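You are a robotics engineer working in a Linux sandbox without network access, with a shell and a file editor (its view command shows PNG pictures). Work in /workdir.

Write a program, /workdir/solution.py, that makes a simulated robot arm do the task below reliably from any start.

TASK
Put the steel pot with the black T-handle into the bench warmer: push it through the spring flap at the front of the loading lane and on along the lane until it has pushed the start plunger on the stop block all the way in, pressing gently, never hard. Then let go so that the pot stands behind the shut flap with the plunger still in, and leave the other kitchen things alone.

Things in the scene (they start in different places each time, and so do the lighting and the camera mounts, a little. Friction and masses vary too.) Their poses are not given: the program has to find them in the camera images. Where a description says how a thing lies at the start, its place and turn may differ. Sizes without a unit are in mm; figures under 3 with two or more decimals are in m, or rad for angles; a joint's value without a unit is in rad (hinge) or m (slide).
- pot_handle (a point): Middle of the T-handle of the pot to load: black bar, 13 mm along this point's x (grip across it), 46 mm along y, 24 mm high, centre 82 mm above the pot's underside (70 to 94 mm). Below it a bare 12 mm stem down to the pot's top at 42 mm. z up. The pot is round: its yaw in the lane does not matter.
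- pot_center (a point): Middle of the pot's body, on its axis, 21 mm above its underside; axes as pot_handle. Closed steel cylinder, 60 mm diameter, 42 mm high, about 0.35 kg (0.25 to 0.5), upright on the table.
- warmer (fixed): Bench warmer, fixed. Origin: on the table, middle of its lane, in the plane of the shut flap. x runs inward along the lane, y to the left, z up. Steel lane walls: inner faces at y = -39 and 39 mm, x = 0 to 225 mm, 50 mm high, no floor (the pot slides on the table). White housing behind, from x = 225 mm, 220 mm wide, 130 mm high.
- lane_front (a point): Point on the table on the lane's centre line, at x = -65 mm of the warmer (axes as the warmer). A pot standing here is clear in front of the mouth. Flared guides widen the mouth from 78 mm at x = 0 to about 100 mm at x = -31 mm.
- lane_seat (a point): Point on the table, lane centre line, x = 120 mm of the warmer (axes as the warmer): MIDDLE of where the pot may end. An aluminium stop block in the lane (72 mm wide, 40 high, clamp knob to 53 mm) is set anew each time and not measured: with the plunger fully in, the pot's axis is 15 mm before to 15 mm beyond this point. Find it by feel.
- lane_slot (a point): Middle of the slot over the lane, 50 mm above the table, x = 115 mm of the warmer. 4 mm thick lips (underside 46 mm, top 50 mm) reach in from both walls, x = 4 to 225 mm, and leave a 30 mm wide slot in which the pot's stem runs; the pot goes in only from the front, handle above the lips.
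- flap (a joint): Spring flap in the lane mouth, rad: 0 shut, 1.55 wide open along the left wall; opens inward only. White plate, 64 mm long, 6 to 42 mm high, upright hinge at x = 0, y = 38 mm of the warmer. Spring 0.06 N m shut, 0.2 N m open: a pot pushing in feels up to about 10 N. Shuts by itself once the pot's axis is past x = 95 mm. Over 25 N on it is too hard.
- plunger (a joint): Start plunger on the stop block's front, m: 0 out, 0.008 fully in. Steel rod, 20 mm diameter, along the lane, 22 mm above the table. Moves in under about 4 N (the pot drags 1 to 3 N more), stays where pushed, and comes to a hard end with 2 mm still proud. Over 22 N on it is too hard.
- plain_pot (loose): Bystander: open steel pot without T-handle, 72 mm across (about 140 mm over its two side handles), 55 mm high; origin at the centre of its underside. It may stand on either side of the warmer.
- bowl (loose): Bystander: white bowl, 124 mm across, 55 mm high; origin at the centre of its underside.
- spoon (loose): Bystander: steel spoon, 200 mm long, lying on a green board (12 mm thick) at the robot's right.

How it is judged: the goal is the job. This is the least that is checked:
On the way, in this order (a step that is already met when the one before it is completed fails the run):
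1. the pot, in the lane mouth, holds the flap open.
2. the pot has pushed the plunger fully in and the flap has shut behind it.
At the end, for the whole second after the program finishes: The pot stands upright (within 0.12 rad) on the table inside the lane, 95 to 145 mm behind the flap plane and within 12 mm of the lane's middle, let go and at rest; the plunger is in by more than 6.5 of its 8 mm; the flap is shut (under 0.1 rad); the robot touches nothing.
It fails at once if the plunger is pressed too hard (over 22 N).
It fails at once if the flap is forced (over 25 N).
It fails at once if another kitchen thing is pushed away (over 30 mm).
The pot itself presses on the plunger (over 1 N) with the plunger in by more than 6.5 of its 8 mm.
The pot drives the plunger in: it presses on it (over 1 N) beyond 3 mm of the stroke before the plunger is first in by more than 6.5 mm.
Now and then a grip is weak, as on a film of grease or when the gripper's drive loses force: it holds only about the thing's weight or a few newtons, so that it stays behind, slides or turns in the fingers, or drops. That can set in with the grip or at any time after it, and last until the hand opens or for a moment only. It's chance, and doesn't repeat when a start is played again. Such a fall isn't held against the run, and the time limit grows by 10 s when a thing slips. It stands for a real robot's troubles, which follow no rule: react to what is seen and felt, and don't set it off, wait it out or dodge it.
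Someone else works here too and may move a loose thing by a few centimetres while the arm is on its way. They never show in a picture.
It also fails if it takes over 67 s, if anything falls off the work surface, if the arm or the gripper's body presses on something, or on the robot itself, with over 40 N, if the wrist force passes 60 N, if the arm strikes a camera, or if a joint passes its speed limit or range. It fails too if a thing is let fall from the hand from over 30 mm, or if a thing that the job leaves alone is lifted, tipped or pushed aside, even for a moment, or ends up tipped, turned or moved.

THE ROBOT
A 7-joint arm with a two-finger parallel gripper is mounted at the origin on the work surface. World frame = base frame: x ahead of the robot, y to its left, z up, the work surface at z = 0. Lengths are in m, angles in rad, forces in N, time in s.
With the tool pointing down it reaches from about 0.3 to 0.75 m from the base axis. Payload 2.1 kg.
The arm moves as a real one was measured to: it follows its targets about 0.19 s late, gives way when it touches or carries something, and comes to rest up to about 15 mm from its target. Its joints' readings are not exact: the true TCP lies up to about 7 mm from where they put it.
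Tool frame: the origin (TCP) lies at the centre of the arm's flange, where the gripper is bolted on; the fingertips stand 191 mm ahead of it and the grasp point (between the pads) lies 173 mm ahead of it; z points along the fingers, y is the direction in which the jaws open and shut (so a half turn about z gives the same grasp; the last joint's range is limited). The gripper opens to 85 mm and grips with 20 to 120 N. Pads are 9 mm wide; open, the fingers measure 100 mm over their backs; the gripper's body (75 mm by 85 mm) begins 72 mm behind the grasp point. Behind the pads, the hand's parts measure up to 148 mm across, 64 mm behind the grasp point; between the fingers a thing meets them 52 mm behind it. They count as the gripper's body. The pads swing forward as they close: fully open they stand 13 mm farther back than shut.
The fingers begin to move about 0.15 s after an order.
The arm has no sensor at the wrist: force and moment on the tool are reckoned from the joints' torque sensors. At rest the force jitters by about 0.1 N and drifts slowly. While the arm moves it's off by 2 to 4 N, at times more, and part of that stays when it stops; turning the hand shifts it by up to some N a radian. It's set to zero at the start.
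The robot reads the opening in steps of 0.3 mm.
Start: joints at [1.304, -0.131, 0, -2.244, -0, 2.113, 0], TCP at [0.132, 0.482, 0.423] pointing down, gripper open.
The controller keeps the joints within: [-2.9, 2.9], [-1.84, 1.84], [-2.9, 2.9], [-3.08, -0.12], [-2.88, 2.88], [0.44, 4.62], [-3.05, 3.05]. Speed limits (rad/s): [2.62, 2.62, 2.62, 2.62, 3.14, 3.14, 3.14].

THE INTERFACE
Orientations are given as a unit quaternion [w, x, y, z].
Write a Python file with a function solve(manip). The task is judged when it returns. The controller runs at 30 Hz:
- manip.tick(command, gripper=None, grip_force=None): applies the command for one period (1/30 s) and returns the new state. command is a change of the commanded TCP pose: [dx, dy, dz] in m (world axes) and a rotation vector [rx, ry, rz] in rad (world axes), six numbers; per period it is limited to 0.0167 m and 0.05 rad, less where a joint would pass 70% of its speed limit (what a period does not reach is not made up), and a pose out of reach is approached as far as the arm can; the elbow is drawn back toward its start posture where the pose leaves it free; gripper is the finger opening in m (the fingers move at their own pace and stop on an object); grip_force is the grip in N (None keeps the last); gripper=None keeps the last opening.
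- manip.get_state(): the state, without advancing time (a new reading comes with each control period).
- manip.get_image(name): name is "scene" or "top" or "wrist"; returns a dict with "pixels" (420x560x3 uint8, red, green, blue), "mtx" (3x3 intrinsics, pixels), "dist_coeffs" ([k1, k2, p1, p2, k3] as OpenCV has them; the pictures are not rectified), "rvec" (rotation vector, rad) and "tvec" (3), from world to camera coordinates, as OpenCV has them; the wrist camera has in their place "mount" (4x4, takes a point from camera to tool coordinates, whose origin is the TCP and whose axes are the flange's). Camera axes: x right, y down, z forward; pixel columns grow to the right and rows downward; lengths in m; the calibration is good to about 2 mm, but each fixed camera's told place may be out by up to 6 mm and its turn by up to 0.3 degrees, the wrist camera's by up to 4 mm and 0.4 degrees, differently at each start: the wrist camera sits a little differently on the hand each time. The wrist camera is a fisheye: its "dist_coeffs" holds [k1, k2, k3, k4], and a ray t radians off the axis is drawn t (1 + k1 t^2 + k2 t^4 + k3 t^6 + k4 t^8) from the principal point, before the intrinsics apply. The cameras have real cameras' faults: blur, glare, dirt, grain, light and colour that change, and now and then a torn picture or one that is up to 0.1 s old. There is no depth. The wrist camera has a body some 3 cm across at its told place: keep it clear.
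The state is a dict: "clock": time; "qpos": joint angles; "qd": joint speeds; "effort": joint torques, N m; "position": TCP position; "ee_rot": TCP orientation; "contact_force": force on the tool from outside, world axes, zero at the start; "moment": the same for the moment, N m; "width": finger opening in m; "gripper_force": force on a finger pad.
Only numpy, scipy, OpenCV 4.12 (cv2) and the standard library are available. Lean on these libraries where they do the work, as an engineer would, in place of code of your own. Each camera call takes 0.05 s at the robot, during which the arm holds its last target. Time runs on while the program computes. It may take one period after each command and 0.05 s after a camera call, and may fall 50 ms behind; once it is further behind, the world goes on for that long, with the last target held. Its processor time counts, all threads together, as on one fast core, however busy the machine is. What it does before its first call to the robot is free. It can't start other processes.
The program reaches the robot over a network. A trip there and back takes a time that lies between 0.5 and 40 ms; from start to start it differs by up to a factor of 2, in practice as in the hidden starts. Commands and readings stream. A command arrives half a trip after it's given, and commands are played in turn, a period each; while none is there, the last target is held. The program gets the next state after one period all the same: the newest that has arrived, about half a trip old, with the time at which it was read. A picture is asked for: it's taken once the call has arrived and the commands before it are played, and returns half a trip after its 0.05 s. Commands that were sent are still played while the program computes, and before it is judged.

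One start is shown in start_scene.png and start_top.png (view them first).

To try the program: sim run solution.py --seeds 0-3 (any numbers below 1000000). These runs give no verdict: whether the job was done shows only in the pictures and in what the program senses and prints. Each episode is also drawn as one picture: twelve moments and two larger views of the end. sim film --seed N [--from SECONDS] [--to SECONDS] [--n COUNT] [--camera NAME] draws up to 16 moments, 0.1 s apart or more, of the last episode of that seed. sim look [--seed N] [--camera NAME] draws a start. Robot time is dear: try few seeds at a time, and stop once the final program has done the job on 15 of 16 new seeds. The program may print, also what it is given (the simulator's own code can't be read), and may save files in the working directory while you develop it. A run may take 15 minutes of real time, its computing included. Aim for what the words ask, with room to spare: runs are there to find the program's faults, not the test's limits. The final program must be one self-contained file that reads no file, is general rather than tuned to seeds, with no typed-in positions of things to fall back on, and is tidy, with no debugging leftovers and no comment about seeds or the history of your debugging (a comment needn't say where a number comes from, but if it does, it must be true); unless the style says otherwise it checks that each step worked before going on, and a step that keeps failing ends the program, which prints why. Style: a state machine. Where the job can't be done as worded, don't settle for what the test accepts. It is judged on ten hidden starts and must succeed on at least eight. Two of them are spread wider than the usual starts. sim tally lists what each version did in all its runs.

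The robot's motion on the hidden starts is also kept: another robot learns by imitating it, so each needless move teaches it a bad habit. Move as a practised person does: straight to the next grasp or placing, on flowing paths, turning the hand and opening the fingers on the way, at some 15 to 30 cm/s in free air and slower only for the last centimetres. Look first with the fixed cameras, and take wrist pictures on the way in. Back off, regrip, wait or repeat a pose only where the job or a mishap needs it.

View /workdir/start_scene.png

View /workdir/start_top.png

```bash
cd /workdir; ls -la; sim --help; sim run --help; sim look --help; sim film --help; nproc; python3 -V; python3 -c "import matplotlib; print('mpl')"
```

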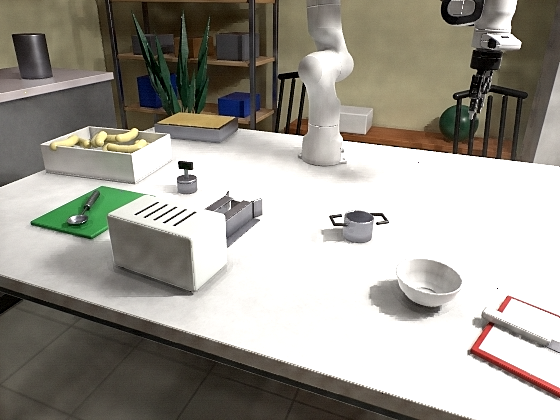

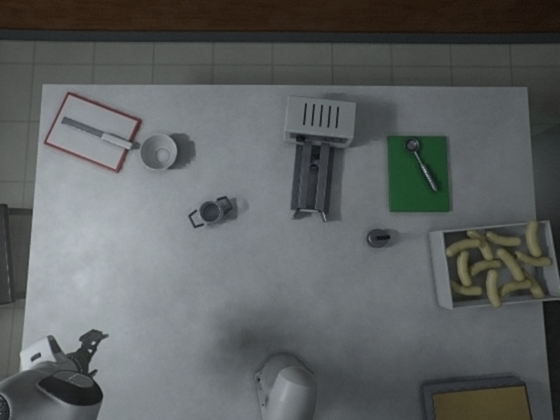

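```text
total 548
drwxr-xr-x  3 agent agent   4096 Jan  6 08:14 .
drwxr-xr-x 23 root  root    4096 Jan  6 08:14 ..
drwxr-xr-x  2 agent agent   4096 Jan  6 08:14 pics
-rw-r--r--  1 agent agent 284336 Jan  1  1970 start_scene.png
-rw-r--r--  1 agent agent 261886 Jan  1  1970 start_top.png
usage: sim [-h] {run,look,film,tally} ...

positional arguments:
  {run,look,film,tally}

options:
  -h, --help            show this help message and exit
usage: sim run [-h] [--seeds SEEDS] [--film] program

positional arguments:
  program

options:
  -h, --help     show this help message and exit
  --seeds SEEDS
  --film
usage: sim look [-h] [--seed SEED] [--camera CAMERA]

options:
  -h, --help       show this help message and exit
  --seed SEED
  --camera CAMERA
usage: sim film [-h] [--seed SEED] [--from START] [--to STOP] [--n N]
                [--camera CAMERA]

options:
  -h, --help       show this help message and exit
  --seed SEED
  --from START
  --to STOP
  --n N
  --camera CAMERA
4
Python 3.13.15
Traceback (most recent call last):
  File "<string>", line 1, in <module>
    import matplotlib; print('mpl')
    ^^^^^^^^^^^^^^^^^
ModuleNotFoundError: No module named 'matplotlib'
```

```bash
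cd /workdir; for s in 0 1 2 3 4 5 6 7; do sim look --seed $s --camera top; done; sim look --seed 0 --camera wrist; sim look --seed 0; ls pics; sim tally
```

```text
picture: /workdir/pics/look_1.png
picture: /workdir/pics/look_2.png
picture: /workdir/pics/look_3.png
picture: /workdir/pics/look_4.png
picture: /workdir/pics/look_5.png
picture: /workdir/pics/look_6.png
picture: /workdir/pics/look_7.png
picture: /workdir/pics/look_8.png
picture: /workdir/pics/look_9.png
picture: /workdir/pics/look_10.png
look_1.png
look_10.png
look_2.png
look_3.png
look_4.png
look_5.png
look_6.png
look_7.png
look_8.png
look_9.png
no runs yet
```

```bash
cd /workdir; python3 -c "
import cv2,numpy as np
I=[cv2.imread(f'pics/look_{i}.png') for i in range(1,11)]
print([i.shape for i in I])
cv2.imwrite('m.png',np.vstack([np.hstack(I[0:3]),np.hstack(I[3:6]),np.hstack(I[6:9])]))
"
```

View /workdir/m.png

```text
[(420, 560, 3), (420, 560, 3), (420, 560, 3), (420, 560, 3), (420, 560, 3), (420, 560, 3), (420, 560, 3), (420, 560, 3), (420, 560, 3), (420, 560, 3)]
```

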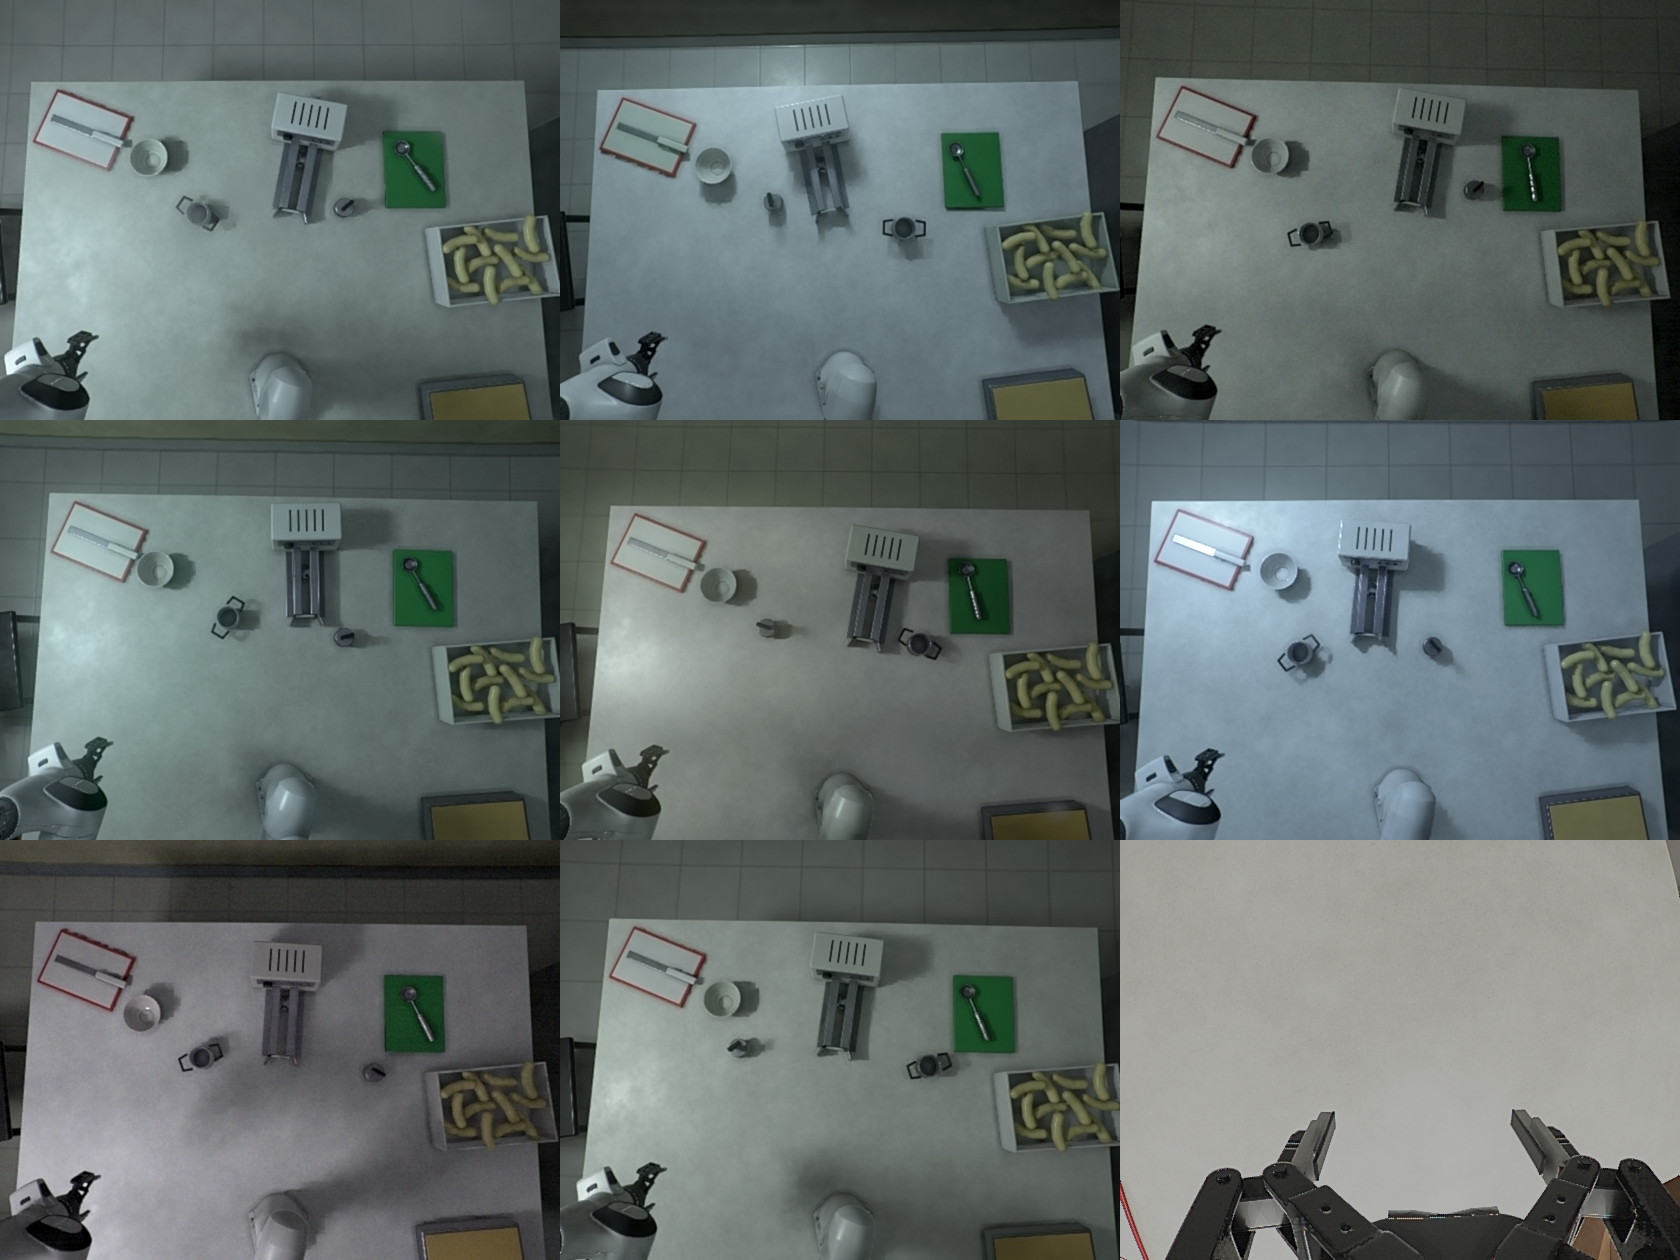

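```bash
cd /workdir; mkdir -p data; cat > cap.py <<'E'
import pickle,time,os,numpy as np
def solve(manip):
    s=manip.get_state()
    d={'state':s}
    for n in ('top','scene','wrist'):
        d[n]=manip.get_image(n)
    d['top2']=manip.get_image('top')
    k=len(os.listdir('/workdir/data'))
    fn='/workdir/data/cap_%d.pkl'%int(time.time()*1000)
    pickle.dump(d,open(fn,'wb'))
    print(fn)
    print(s)
    for n in ('top','scene','wrist'):
        print(n,{k:np.round(v,4).tolist() for k,v in d[n].items() if k!='pixels'})
E
time sim run cap.py --seeds 0-1; ls data pics
```

```text
seed 0: ran (1.54 s)
  peaks (forces smoothed over 0.04 s; joint_speed as a share of its limit): {'wrist_N': 0.04, 'joint_speed': 0.0}
  printed:
    /workdir/data/cap_1799223370683.pkl
    {'clock': 0.0, 'qpos': array([ 1.30399772e+00, -1.31801207e-01, -7.11927998e-05, -2.24297357e+00,
           -1.93521017e-08,  2.11283400e+00,  4.29866843e-06]), 'qd': array([-0.00055112, -0.0003675 , -0.00062394,  0.00032121,  0.00010812,
            0.00126158, -0.00034481]), 'effort': array([ -0.04081343, -26.06755859,  -0.07727512,  22.9339096 ,
             0.67550515,   2.32852139,   0.02642097]), 'position': array([0.13189995, 0.48245684, 0.42341473]), 'ee_rot': array([-5.07808836e-04,  7.94894966e-01,  6.06746490e-01,  6.57575022e-04]), 'contact_force': array([0., 0., 0.]), 'moment': array([-0.00169411, -0.00109581, -0.0025482 ]), 'gripper_force': 0.0, 'width': 0.08534599999999999}
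    top {'mtx': [[370.37, 0.0, 279.5], [0.0, 370.37, 209.5], [0.0, 0.0, 1.0]], 'dist_coeffs': [-0.05, 0.06, 0.0, 0.0, 0.0], 'rvec': [2.1614, -2.1771, 0.1151], 'tvec': [0.0021, 0.5284, 1.1632]}
    scene {'mtx': [[429.1875, 0.0, 276.805], [0.0, 429.1875, 189.9875], [0.0, 0.0, 1.0]], 'dist_coeffs': [-0.0, 0.0, 0.0, 0.0, 0.0], 'rvec': [1.2385, 1.8799, -1.1743], 'tvec': [0.1852, -0.1415, 1.5837]}
    wrist {'mtx': [[366.8875, 0.0, 279.5], [0.0, 366.625, 209.5], [0.0, 0.0, 1.0]], 'dist_coeffs': [-0.012, 0.0, 0.0, 0.0], 'mount': [[-0.001, 0.9634, 0.2679, -0.0754], [-1.0, -0.0006, -0.0018, 0.011], [-0.0016, -0.2679, 0.9634, 0.0202], [0.0, 0.0, 0.0, 1.0]]}
seed 1: ran (1.52 s)
  peaks (forces smoothed over 0.04 s; joint_speed as a share of its limit): {'wrist_N': 0.04, 'joint_speed': 0.0}
  printed:
    /workdir/data/cap_1799223370621.pkl
    {'clock': 0.0, 'qpos': array([ 1.30400050e+00, -1.31798660e-01, -7.50694441e-05, -2.24297634e+00,
            7.65900383e-07,  2.11284135e+00, -1.19576133e-06]), 'qd': array([-0.00046267, -0.00014288,  0.00053002,  0.00084446,  0.00018404,
            0.00080247, -0.00017152]), 'effort': array([-3.38186945e-02, -2.60155111e+01, -5.22539875e-02,  2.29958663e+01,
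            7.21868401e-01,  2.34851127e+00,  2.56060416e-02]), 'position': array([0.13190057, 0.48245705, 0.42341283]), 'ee_rot': array([-5.08894898e-04,  7.94893744e-01,  6.06748089e-01,  6.58028054e-04]), 'contact_force': array([0., 0., 0.]), 'moment': array([ 0.00251459, -0.00575327,  0.00170216]), 'gripper_force': 0.0, 'width': 0.08534599999999999}
    top {'mtx': [[370.37, 0.0, 279.5], [0.0, 370.37, 209.5], [0.0, 0.0, 1.0]], 'dist_coeffs': [-0.05, 0.06, 0.0, 0.0, 0.0], 'rvec': [2.1403, -2.1841, 0.1204], 'tvec': [0.0237, 0.524, 1.181]}
    scene {'mtx': [[429.1875, 0.0, 276.805], [0.0, 429.1875, 189.9875], [0.0, 0.0, 1.0]], 'dist_coeffs': [-0.0, 0.0, 0.0, 0.0, 0.0], 'rvec': [1.2492, 1.8397, -1.176], 'tvec': [0.1646, -0.143, 1.5699]}
    wrist {'mtx': [[366.8875, 0.0, 279.5], [0.0, 366.625, 209.5], [0.0, 0.0, 1.0]], 'dist_coeffs': [-0.012, 0.0, 0.0, 0.0], 'mount': [[-0.001, 0.9634, 0.2679, -0.0754], [-1.0, -0.0006, -0.0018, 0.011], [-0.0016, -0.2679, 0.9634, 0.0202], [0.0, 0.0, 0.0, 1.0]]}
2 run
data:
cap_1799223370621.pkl
cap_1799223370683.pkl

pics:
look_1.png
look_10.png
look_2.png
look_3.png
look_4.png
look_5.png
look_6.png
look_7.png
look_8.png
look_9.png

real	0m2.390s
user	0m0.013s
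sys	0m0.013s
```

```bash
cd /workdir; mv data/cap_1799223370683.pkl data/s0.pkl; mv data/cap_1799223370621.pkl data/s1.pkl
cat > cap.py <<'E'
import pickle,time,os,numpy as np
def solve(manip):
    d={'state':manip.get_state()}
    for n in ('top','scene'):
        d[n]=manip.get_image(n)
    d['top2']=manip.get_image('top')
    fn='/workdir/data/cap_%s.pkl'%os.urandom(4).hex()
    pickle.dump(d,open(fn,'wb'))
    print(fn)
E
sim run cap.py --seeds 2-15 | awk '/^seed/{s=$2; sub(":","",s)} /cap_/{system("mv "$1" data/s"s".pkl")}'; ls data
cat > v1.py <<'E'
import pickle,cv2,numpy as np
T=[];S=[]
for s in range(16):
    d=pickle.load(open(f'data/s{s}.pkl','rb'))
    T.append(d['top']['pixels'][70:270,130:450,::-1]);S.append(d['scene']['pixels'][120:320,80:440,::-1])
g=lambda L:np.vstack([np.hstack(L[i:i+4]) for i in range(0,16,4)])
cv2.imwrite('m.png',cv2.resize(g(T),None,fx=1.5,fy=1.5,interpolation=cv2.INTER_CUBIC));cv2.imwrite('m2.png',cv2.resize(g(S),None,fx=1.35,fy=1.35,interpolation=cv2.INTER_CUBIC))
E
python3 v1.py
```

View /workdir/m.png

View /workdir/m2.png

```text
s0.pkl
s1.pkl
s10.pkl
s11.pkl
s12.pkl
s13.pkl
s14.pkl
s15.pkl
s2.pkl
s3.pkl
s4.pkl
s5.pkl
s6.pkl
s7.pkl
s8.pkl
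s9.pkl
```

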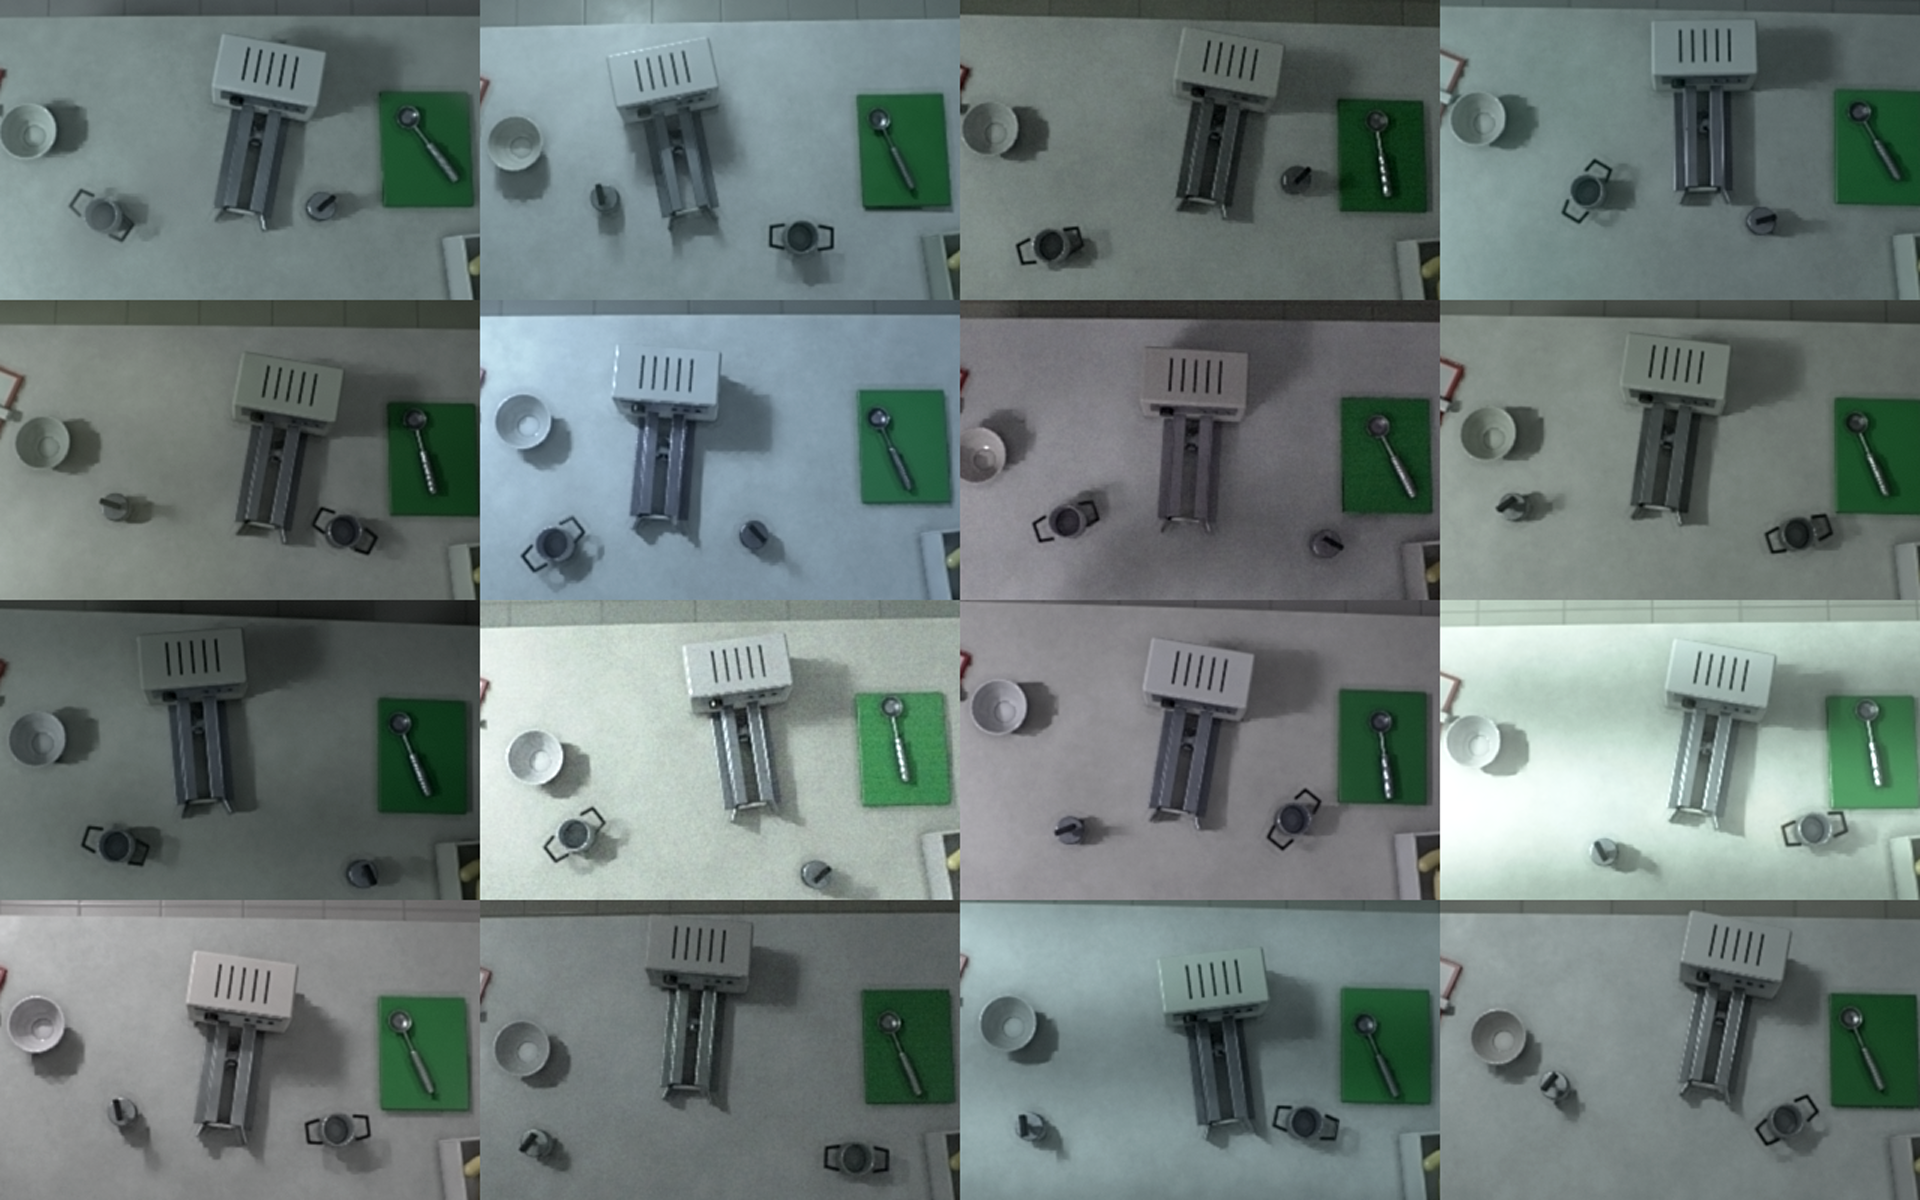

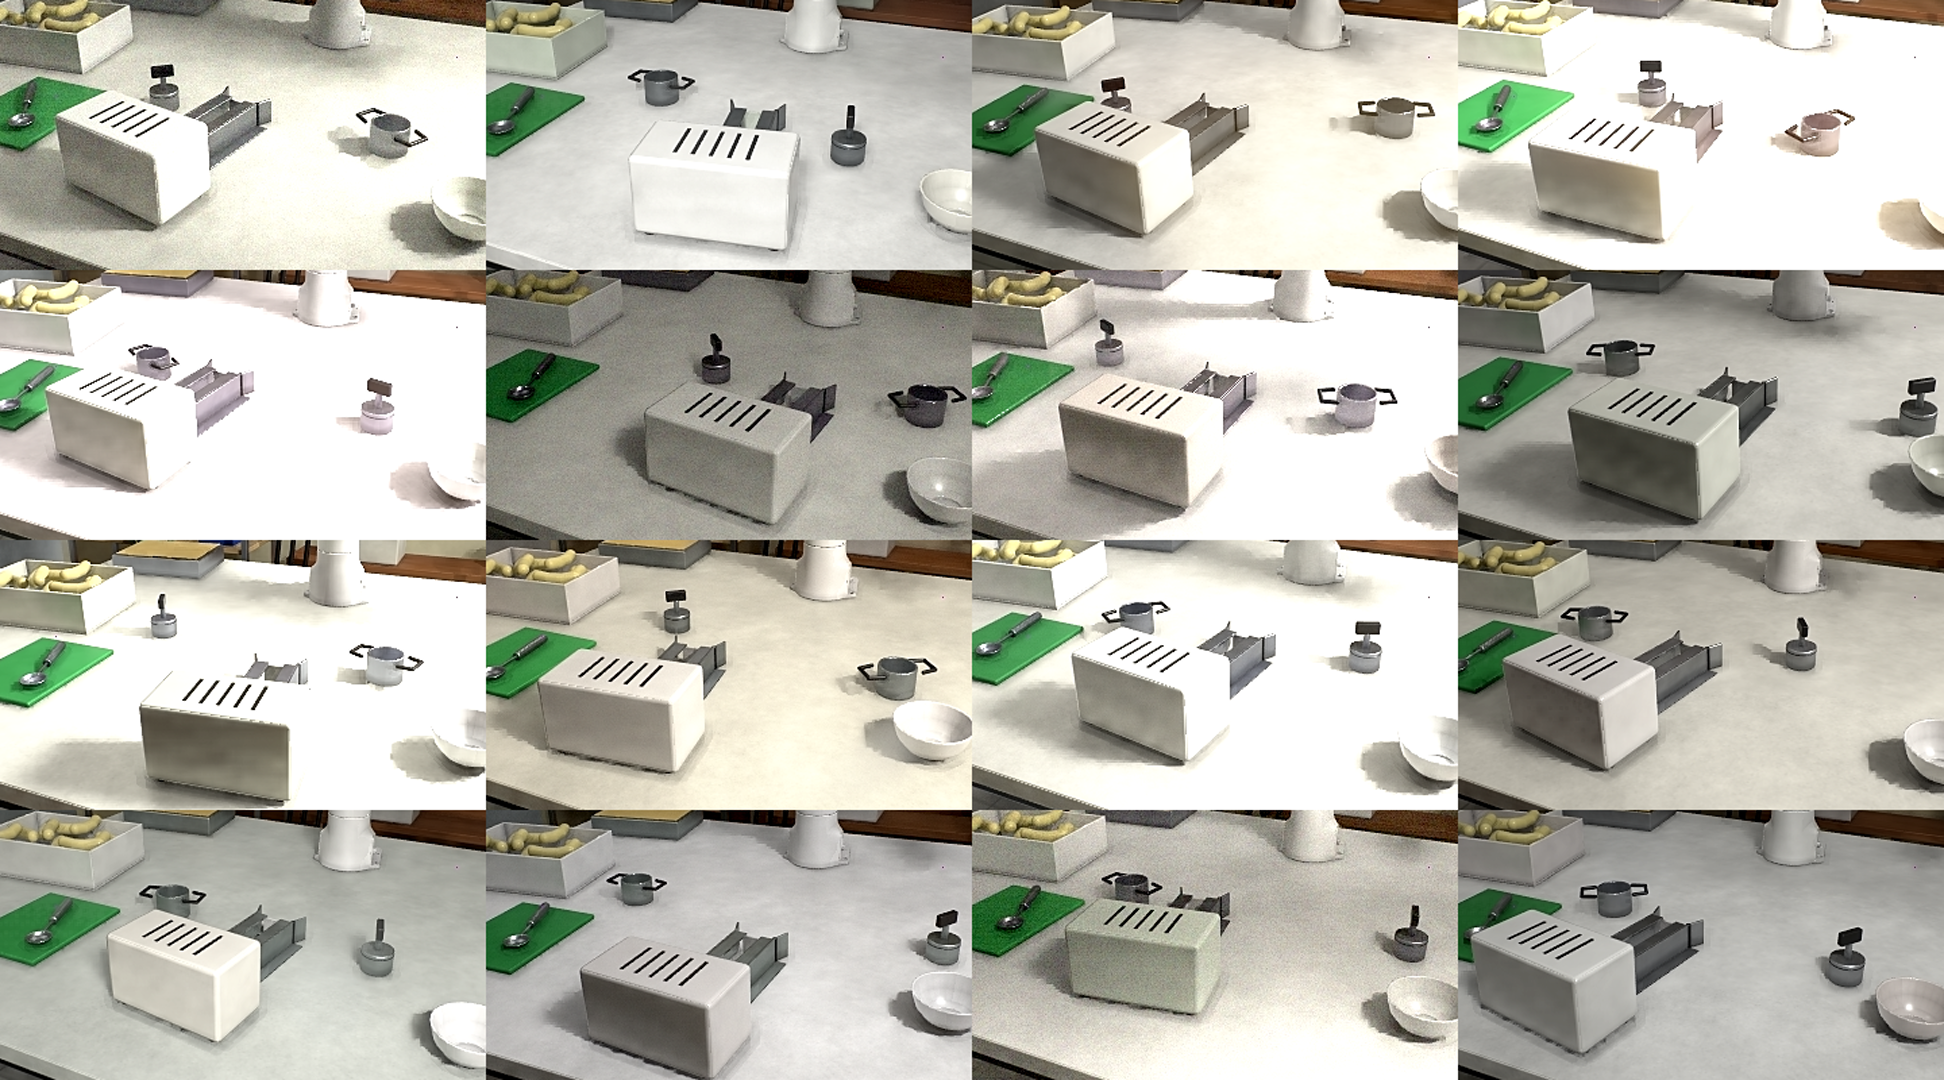

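```bash
cd /workdir; cat > v2.py <<'E'
import pickle,cv2,numpy as np
def rect(im,z,x0,x1,y0,y1,res):
    xs=np.arange(x1,x0,-res);ys=np.arange(y1,y0,-res)
    X,Y=np.meshgrid(xs,ys,indexing='ij')
    P=np.stack([X,Y,np.full_like(X,z)],-1).reshape(-1,3)
    uv=cv2.projectPoints(P,np.array(im['rvec']),np.array(im['tvec']),np.array(im['mtx']),np.array(im['dist_coeffs']))[0].reshape(*X.shape,2).astype('f4')
    return cv2.remap(im['pixels'][...,::-1].copy(),uv,None,cv2.INTER_CUBIC)
d=pickle.load(open('data/s3.pkl','rb'))
for n in('top','scene'):
    R=cv2.Rodrigues(np.array(d[n]['rvec']))[0];print(-R.T@d[n]['tvec'],R[2])
a=rect(d['top'],0.13,0.35,0.9,-0.3,0.1,0.0005);b=rect(d['top'],0.05,0.35,0.9,-0.3,0.1,0.0005)
cv2.imwrite('m.png',cv2.convertScaleAbs(np.hstack([a,b]),alpha=1.6))
E
python3 v2.py
```

View /workdir/m.png

```text
[0.41211877 0.01232673 1.23887524] [ 0.07811601  0.0101138  -0.99689297]
[1.46302006 0.3963722  0.54495216] [-0.8326505  -0.35106963 -0.42830276]
```

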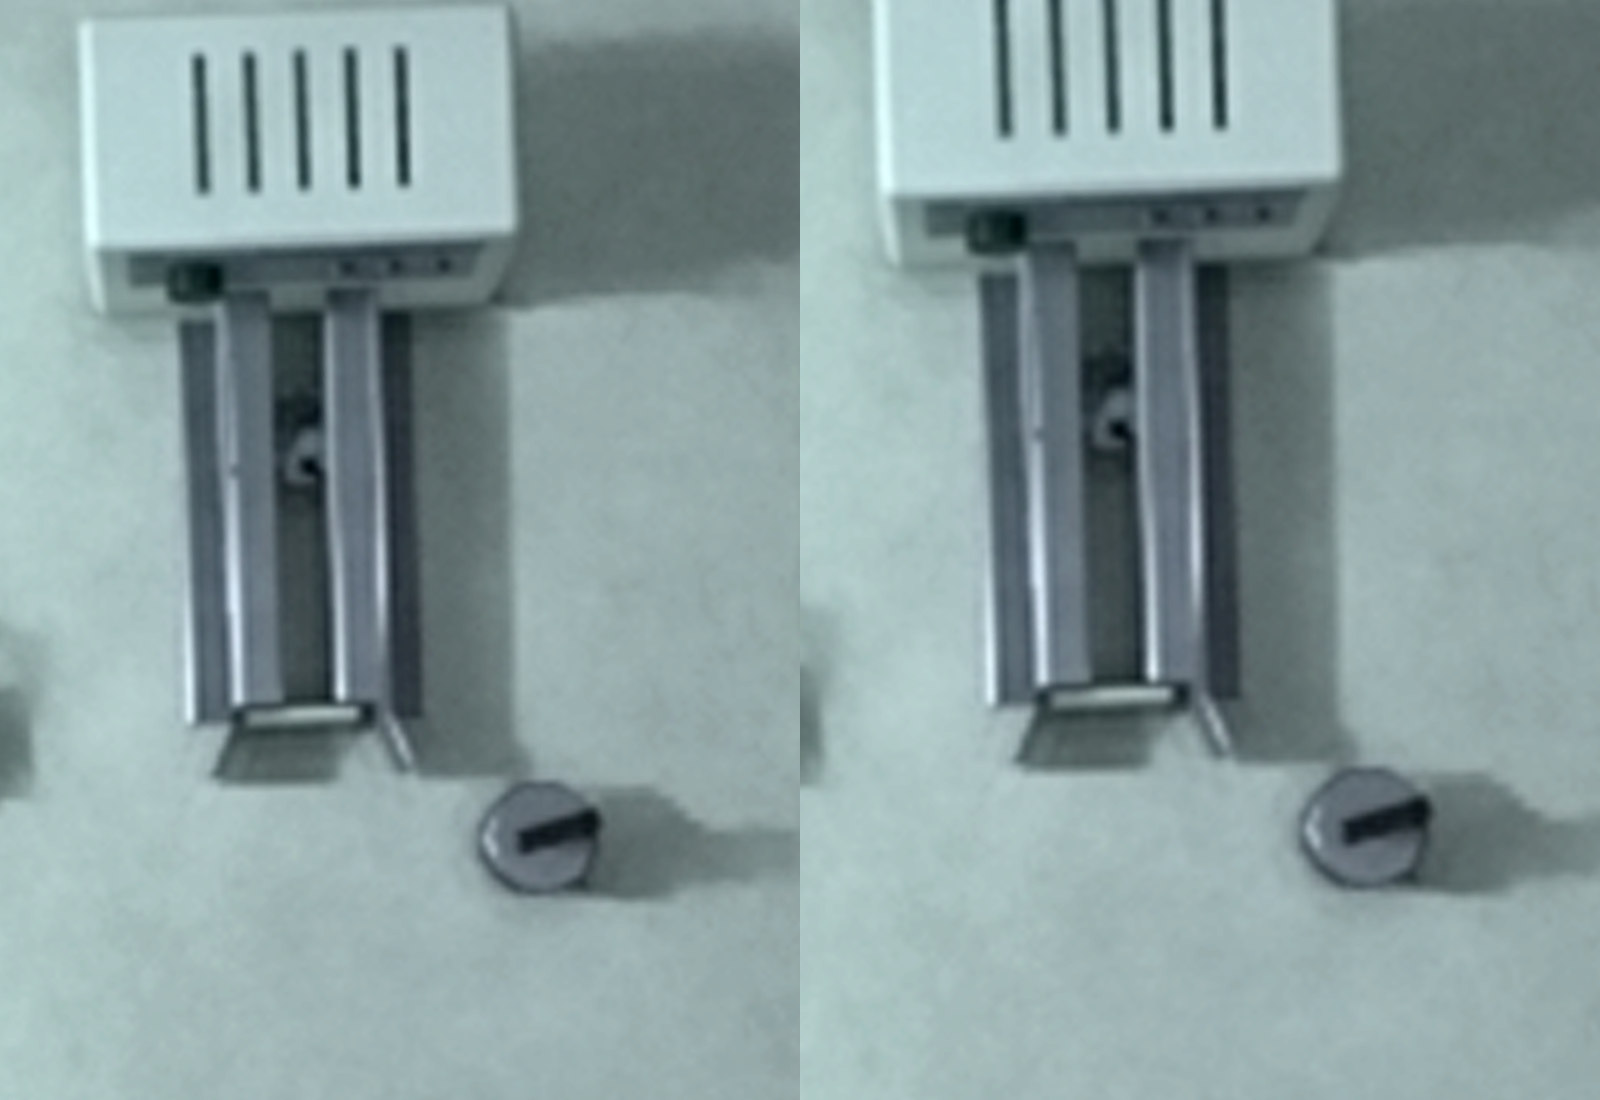

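```bash
cd /workdir; cat > vis.py <<'E'
import cv2
import numpy as np
from scipy.spatial.transform import Rotation

cv2.setNumThreads(1)

POT_RADIUS, POT_HEIGHT = 0.030, 0.042
BAR_HALF = np.array([0.0065, 0.023])
BAR_BOTTOM, BAR_TOP = 0.070, 0.094
HOUSING_TOP, VENT_X, VENT_PITCH, VENT_HALF = 0.130, 0.285, 0.025, np.array([0.035, 0.003])
LIP_TOP = 0.050

def rot2(a):
    return np.array([[np.cos(a), -np.sin(a)], [np.sin(a), np.cos(a)]])

def wrap(a, period=2*np.pi):
    return (a + period / 2) % period - period / 2

def to_world(pose, pts):
    out = np.array(pts, float)
    out[..., :2] = out[..., :2] @ rot2(pose[2]).T + pose[:2]
    return out

def to_local(pose, xy):
    return (np.asarray(xy)[..., :2] - pose[:2]) @ rot2(pose[2])

class View:
    """One picture with its camera model."""
    def __init__(self, image, tcp=None):
        self.K = np.asarray(image["mtx"], float)
        self.dist = np.asarray(image["dist_coeffs"], float)
        self.fisheye = "mount" in image
        if self.fisheye:
            mount = np.asarray(image["mount"], float)
            self.R = (tcp[1] @ mount[:3, :3]).T
            self.centre = tcp[0] + tcp[1] @ mount[:3, 3]
        else:
            self.R = cv2.Rodrigues(np.asarray(image["rvec"], float))[0]
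            self.centre = -self.R.T @ np.ravel(image["tvec"])
        self.rgb = image["pixels"]
        grey = cv2.GaussianBlur(self.rgb.astype(np.float32).mean(axis=2), (0, 0), 0.7)
        self.log = np.log(grey + 10)

    def project(self, pts):
        cam = ((np.reshape(pts, (-1, 3)) - self.centre) @ self.R.T)[:, None]
        lens = cv2.fisheye if self.fisheye else cv2
        uv = lens.projectPoints(cam, np.zeros(3), np.zeros(3), self.K, self.dist)[0]
        return uv.reshape(np.shape(pts)[:-1] + (2,))

    def sample(self, uv):
        return cv2.remap(self.log, uv.astype(np.float32), None, cv2.INTER_LINEAR, borderMode=cv2.BORDER_REPLICATE)

    def plan(self, corner, shape, step, z):
        """The picture laid on the plane at height z; rows run along x and columns along y."""
        k = 8
        nx, ny = shape[0] // k, shape[1] // k
        i, j = np.meshgrid(np.arange(-1, nx + 1), np.arange(-1, ny + 1), indexing="ij")
        xy = corner + (np.dstack([i, j]) * k + (k - 1) / 2) * step
        uv = self.project(np.dstack([xy, np.full(i.shape, z)])).astype(np.float32)
        uv = cv2.resize(uv, None, fx=k, fy=k, interpolation=cv2.INTER_LINEAR)[k:-k, k:-k]
        return self.sample(uv)

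def box_kernel(boxes, yaw, step, radius):
    """Averaging kernel over boxes (centre, half size) turned by yaw."""
    n = int(radius / step)
    g = np.arange(-n, n + 1) * step
    local = np.dstack(np.meshgrid(g, g, indexing="ij")) @ rot2(yaw)
    k = sum(np.clip((half - np.abs(local - c)) / step + 0.5, 0, 1).prod(axis=2) for c, half in boxes)
    return (k / k.sum()).astype(np.float32)

def find_vents(view):
    corner, shape, step = np.array([0.45, -0.50]), (200, 336), 0.003
    plan = view.plan(corner, shape, step, HOUSING_TOP)
    ridge = np.clip(cv2.morphologyEx(plan, cv2.MORPH_BLACKHAT, np.ones((5, 5))), 0, 0.5)
    vents = [((0, i * VENT_PITCH), VENT_HALF) for i in range(-2, 3)]
    best = (-1, None)
    for yaw in np.arange(-0.7, 0.71, 0.07):
        k = box_kernel(vents, yaw, step, 0.085) - box_kernel([((0, 0), np.array([0.045, 0.07]))], yaw, step, 0.085)
        _, score, _, (j, i) = cv2.minMaxLoc(cv2.filter2D(ridge, -1, k))
        if score > best[0]:
            best = (score, np.r_[corner + step * np.array([i, j]) - rot2(yaw) @ [VENT_X, 0], yaw])
    return best

def bar_candidates(view, corner, shape, step, count):
    plan = view.plan(corner, shape, step, BAR_TOP - 0.004)
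    yaws = np.arange(12) * np.pi / 12
    scores = []
    for yaw in yaws:
        mean = lambda *boxes: cv2.filter2D(plan, -1, box_kernel(boxes, yaw, step, 0.033))
        side = np.array([0.003, 0.018])
        scores.append(np.minimum(mean(((0.014, 0), side)), mean(((-0.014, 0), side))) - mean(((0, 0), np.array([0.005, 0.021]))))
    score, which = np.max(scores, axis=0), np.argmax(scores, axis=0)
    peaks = np.argwhere(score == cv2.dilate(score, np.ones((9, 9))))
    peaks = peaks[np.argsort(-score[tuple(peaks.T)])]
    return [(score[i, j], np.r_[corner + step * np.array([i, j]), yaws[which[i, j]]]) for i, j in peaks[:count]]
E
cat > v3.py <<'E'
import pickle,time
from vis import *
for s in range(16):
    d=pickle.load(open(f'data/s{s}.pkl','rb'))
    t=time.time();v=View(d['top']);sc,w=find_vents(v);t1=time.time()
    c=bar_candidates(v,np.array([0.25,-0.5]),(168,336),0.003,40);t2=time.time()
    c=[(a,p) for a,p in c if not(-0.04<to_local(w,p)[0]<0.4 and abs(to_local(w,p)[1])<0.07)]
    print(s,round(sc,3),w.round(3),round(t1-t,3),round(t2-t1,3),[(round(float(a),2),p.round(3).tolist()) for a,p in c[:3]],to_local(w,c[0][1]).round(3))
E
python3 v3.py
```

```text
0 0.323 [ 0.525 -0.036 -0.21 ] 0.089 0.088 [(0.85, [0.433, -0.5, 1.571]), (0.67, [0.532, -0.206, 0.524]), (0.57, [0.751, 0.505, 0.0])] [ 0.007 -0.473]
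1 0.243 [0.522 0.035 0.21 ] 0.08 0.087 [(0.64, [0.34, -0.5, 1.571]), (0.59, [0.556, 0.229, 1.833]), (0.49, [0.454, -0.248, 1.571])] [-0.29  -0.485]
2 0.318 [ 0.552 -0.049 -0.14 ] 0.08 0.086 [(1.0, [0.439, -0.5, 1.571]), (0.74, [0.751, 0.505, 0.0]), (0.71, [0.601, -0.248, 0.785])] [-0.049 -0.462]
3 0.295 [ 0.555 -0.05   0.   ] 0.083 0.088 [(0.73, [0.487, -0.185, 0.262]), (0.51, [0.592, 0.157, 2.618]), (0.47, [0.439, -0.5, 1.571])] [-0.068 -0.135]
4 0.31 [ 0.495 -0.073 -0.14 ] 0.079 0.085 [(0.92, [0.424, -0.5, 1.571]), (0.63, [0.361, -0.5, 1.571]), (0.46, [0.535, 0.259, 2.88])] [-0.011 -0.432]
5 0.255 [ 0.502  0.096 -0.07 ] 0.079 0.086 [(0.72, [0.43, -0.5, 1.571]), (0.53, [0.367, -0.5, 1.571]), (0.49, [0.46, -0.104, 2.356])] [-0.03  -0.599]
6 0.291 [ 0.508 -0.    -0.07 ] 0.079 0.084 [(0.79, [0.46, -0.308, 2.618]), (0.54, [0.433, -0.5, 1.571]), (0.53, [0.742, 0.481, 1.833])] [-0.026 -0.311]
7 0.319 [ 0.528  0.047 -0.14 ] 0.078 0.084 [(0.86, [0.433, -0.5, 1.571]), (0.72, [0.514, 0.352, 0.524]), (0.58, [0.691, 0.505, 1.571])] [-0.018 -0.555]
8 0.324 [0.546 0.027 0.14 ] 0.078 0.083 [(0.82, [0.433, -0.5, 1.571]), (0.81, [0.751, 0.505, 0.0]), (0.75, [0.391, -0.311, 2.094])] [-0.185 -0.506]
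9 0.27 [ 0.546 -0.111  0.14 ] 0.077 0.085 [(0.72, [0.439, -0.5, 1.571]), (0.59, [0.388, -0.23, 0.785]), (0.51, [0.373, -0.5, 1.571])] [-0.16  -0.371]
10 0.299 [ 0.501  0.011 -0.14 ] 0.079 0.083 [(0.94, [0.43, -0.5, 1.571]), (0.82, [0.751, 0.505, 0.0]), (0.69, [0.451, 0.241, 0.262])] [ 0.001 -0.516]
11 0.274 [ 0.519 -0.039 -0.21 ] 0.077 0.085 [(0.73, [0.427, -0.5, 1.571]), (0.47, [0.436, 0.154, 2.356]), (0.4, [0.742, 0.484, 1.833])] [ 0.006 -0.471]
12 0.303 [ 0.492  0.008 -0.14 ] 0.079 0.084 [(0.8, [0.52, 0.22, 1.833]), (0.58, [0.751, 0.505, 0.0]), (0.56, [0.433, -0.5, 1.571])] [-0.002  0.214]
13 0.291 [ 0.574  0.039 -0.07 ] 0.078 0.085 [(0.77, [0.439, -0.5, 1.571]), (0.74, [0.451, 0.379, 0.785]), (0.42, [0.388, -0.344, 0.262])] [-0.097 -0.547]
14 0.292 [ 0.483 -0.087  0.14 ] 0.078 0.083 [(0.72, [0.433, -0.5, 1.571]), (0.69, [0.466, 0.334, 2.094]), (0.54, [0.748, 0.49, 1.571])] [-0.107 -0.402]
15 0.307 [ 0.57 -0.06 -0.21] 0.079 0.085 [(0.81, [0.559, 0.265, 0.785]), (0.78, [0.433, -0.5, 1.571]), (0.64, [0.712, 0.505, 0.0])] [-0.079  0.315]
```

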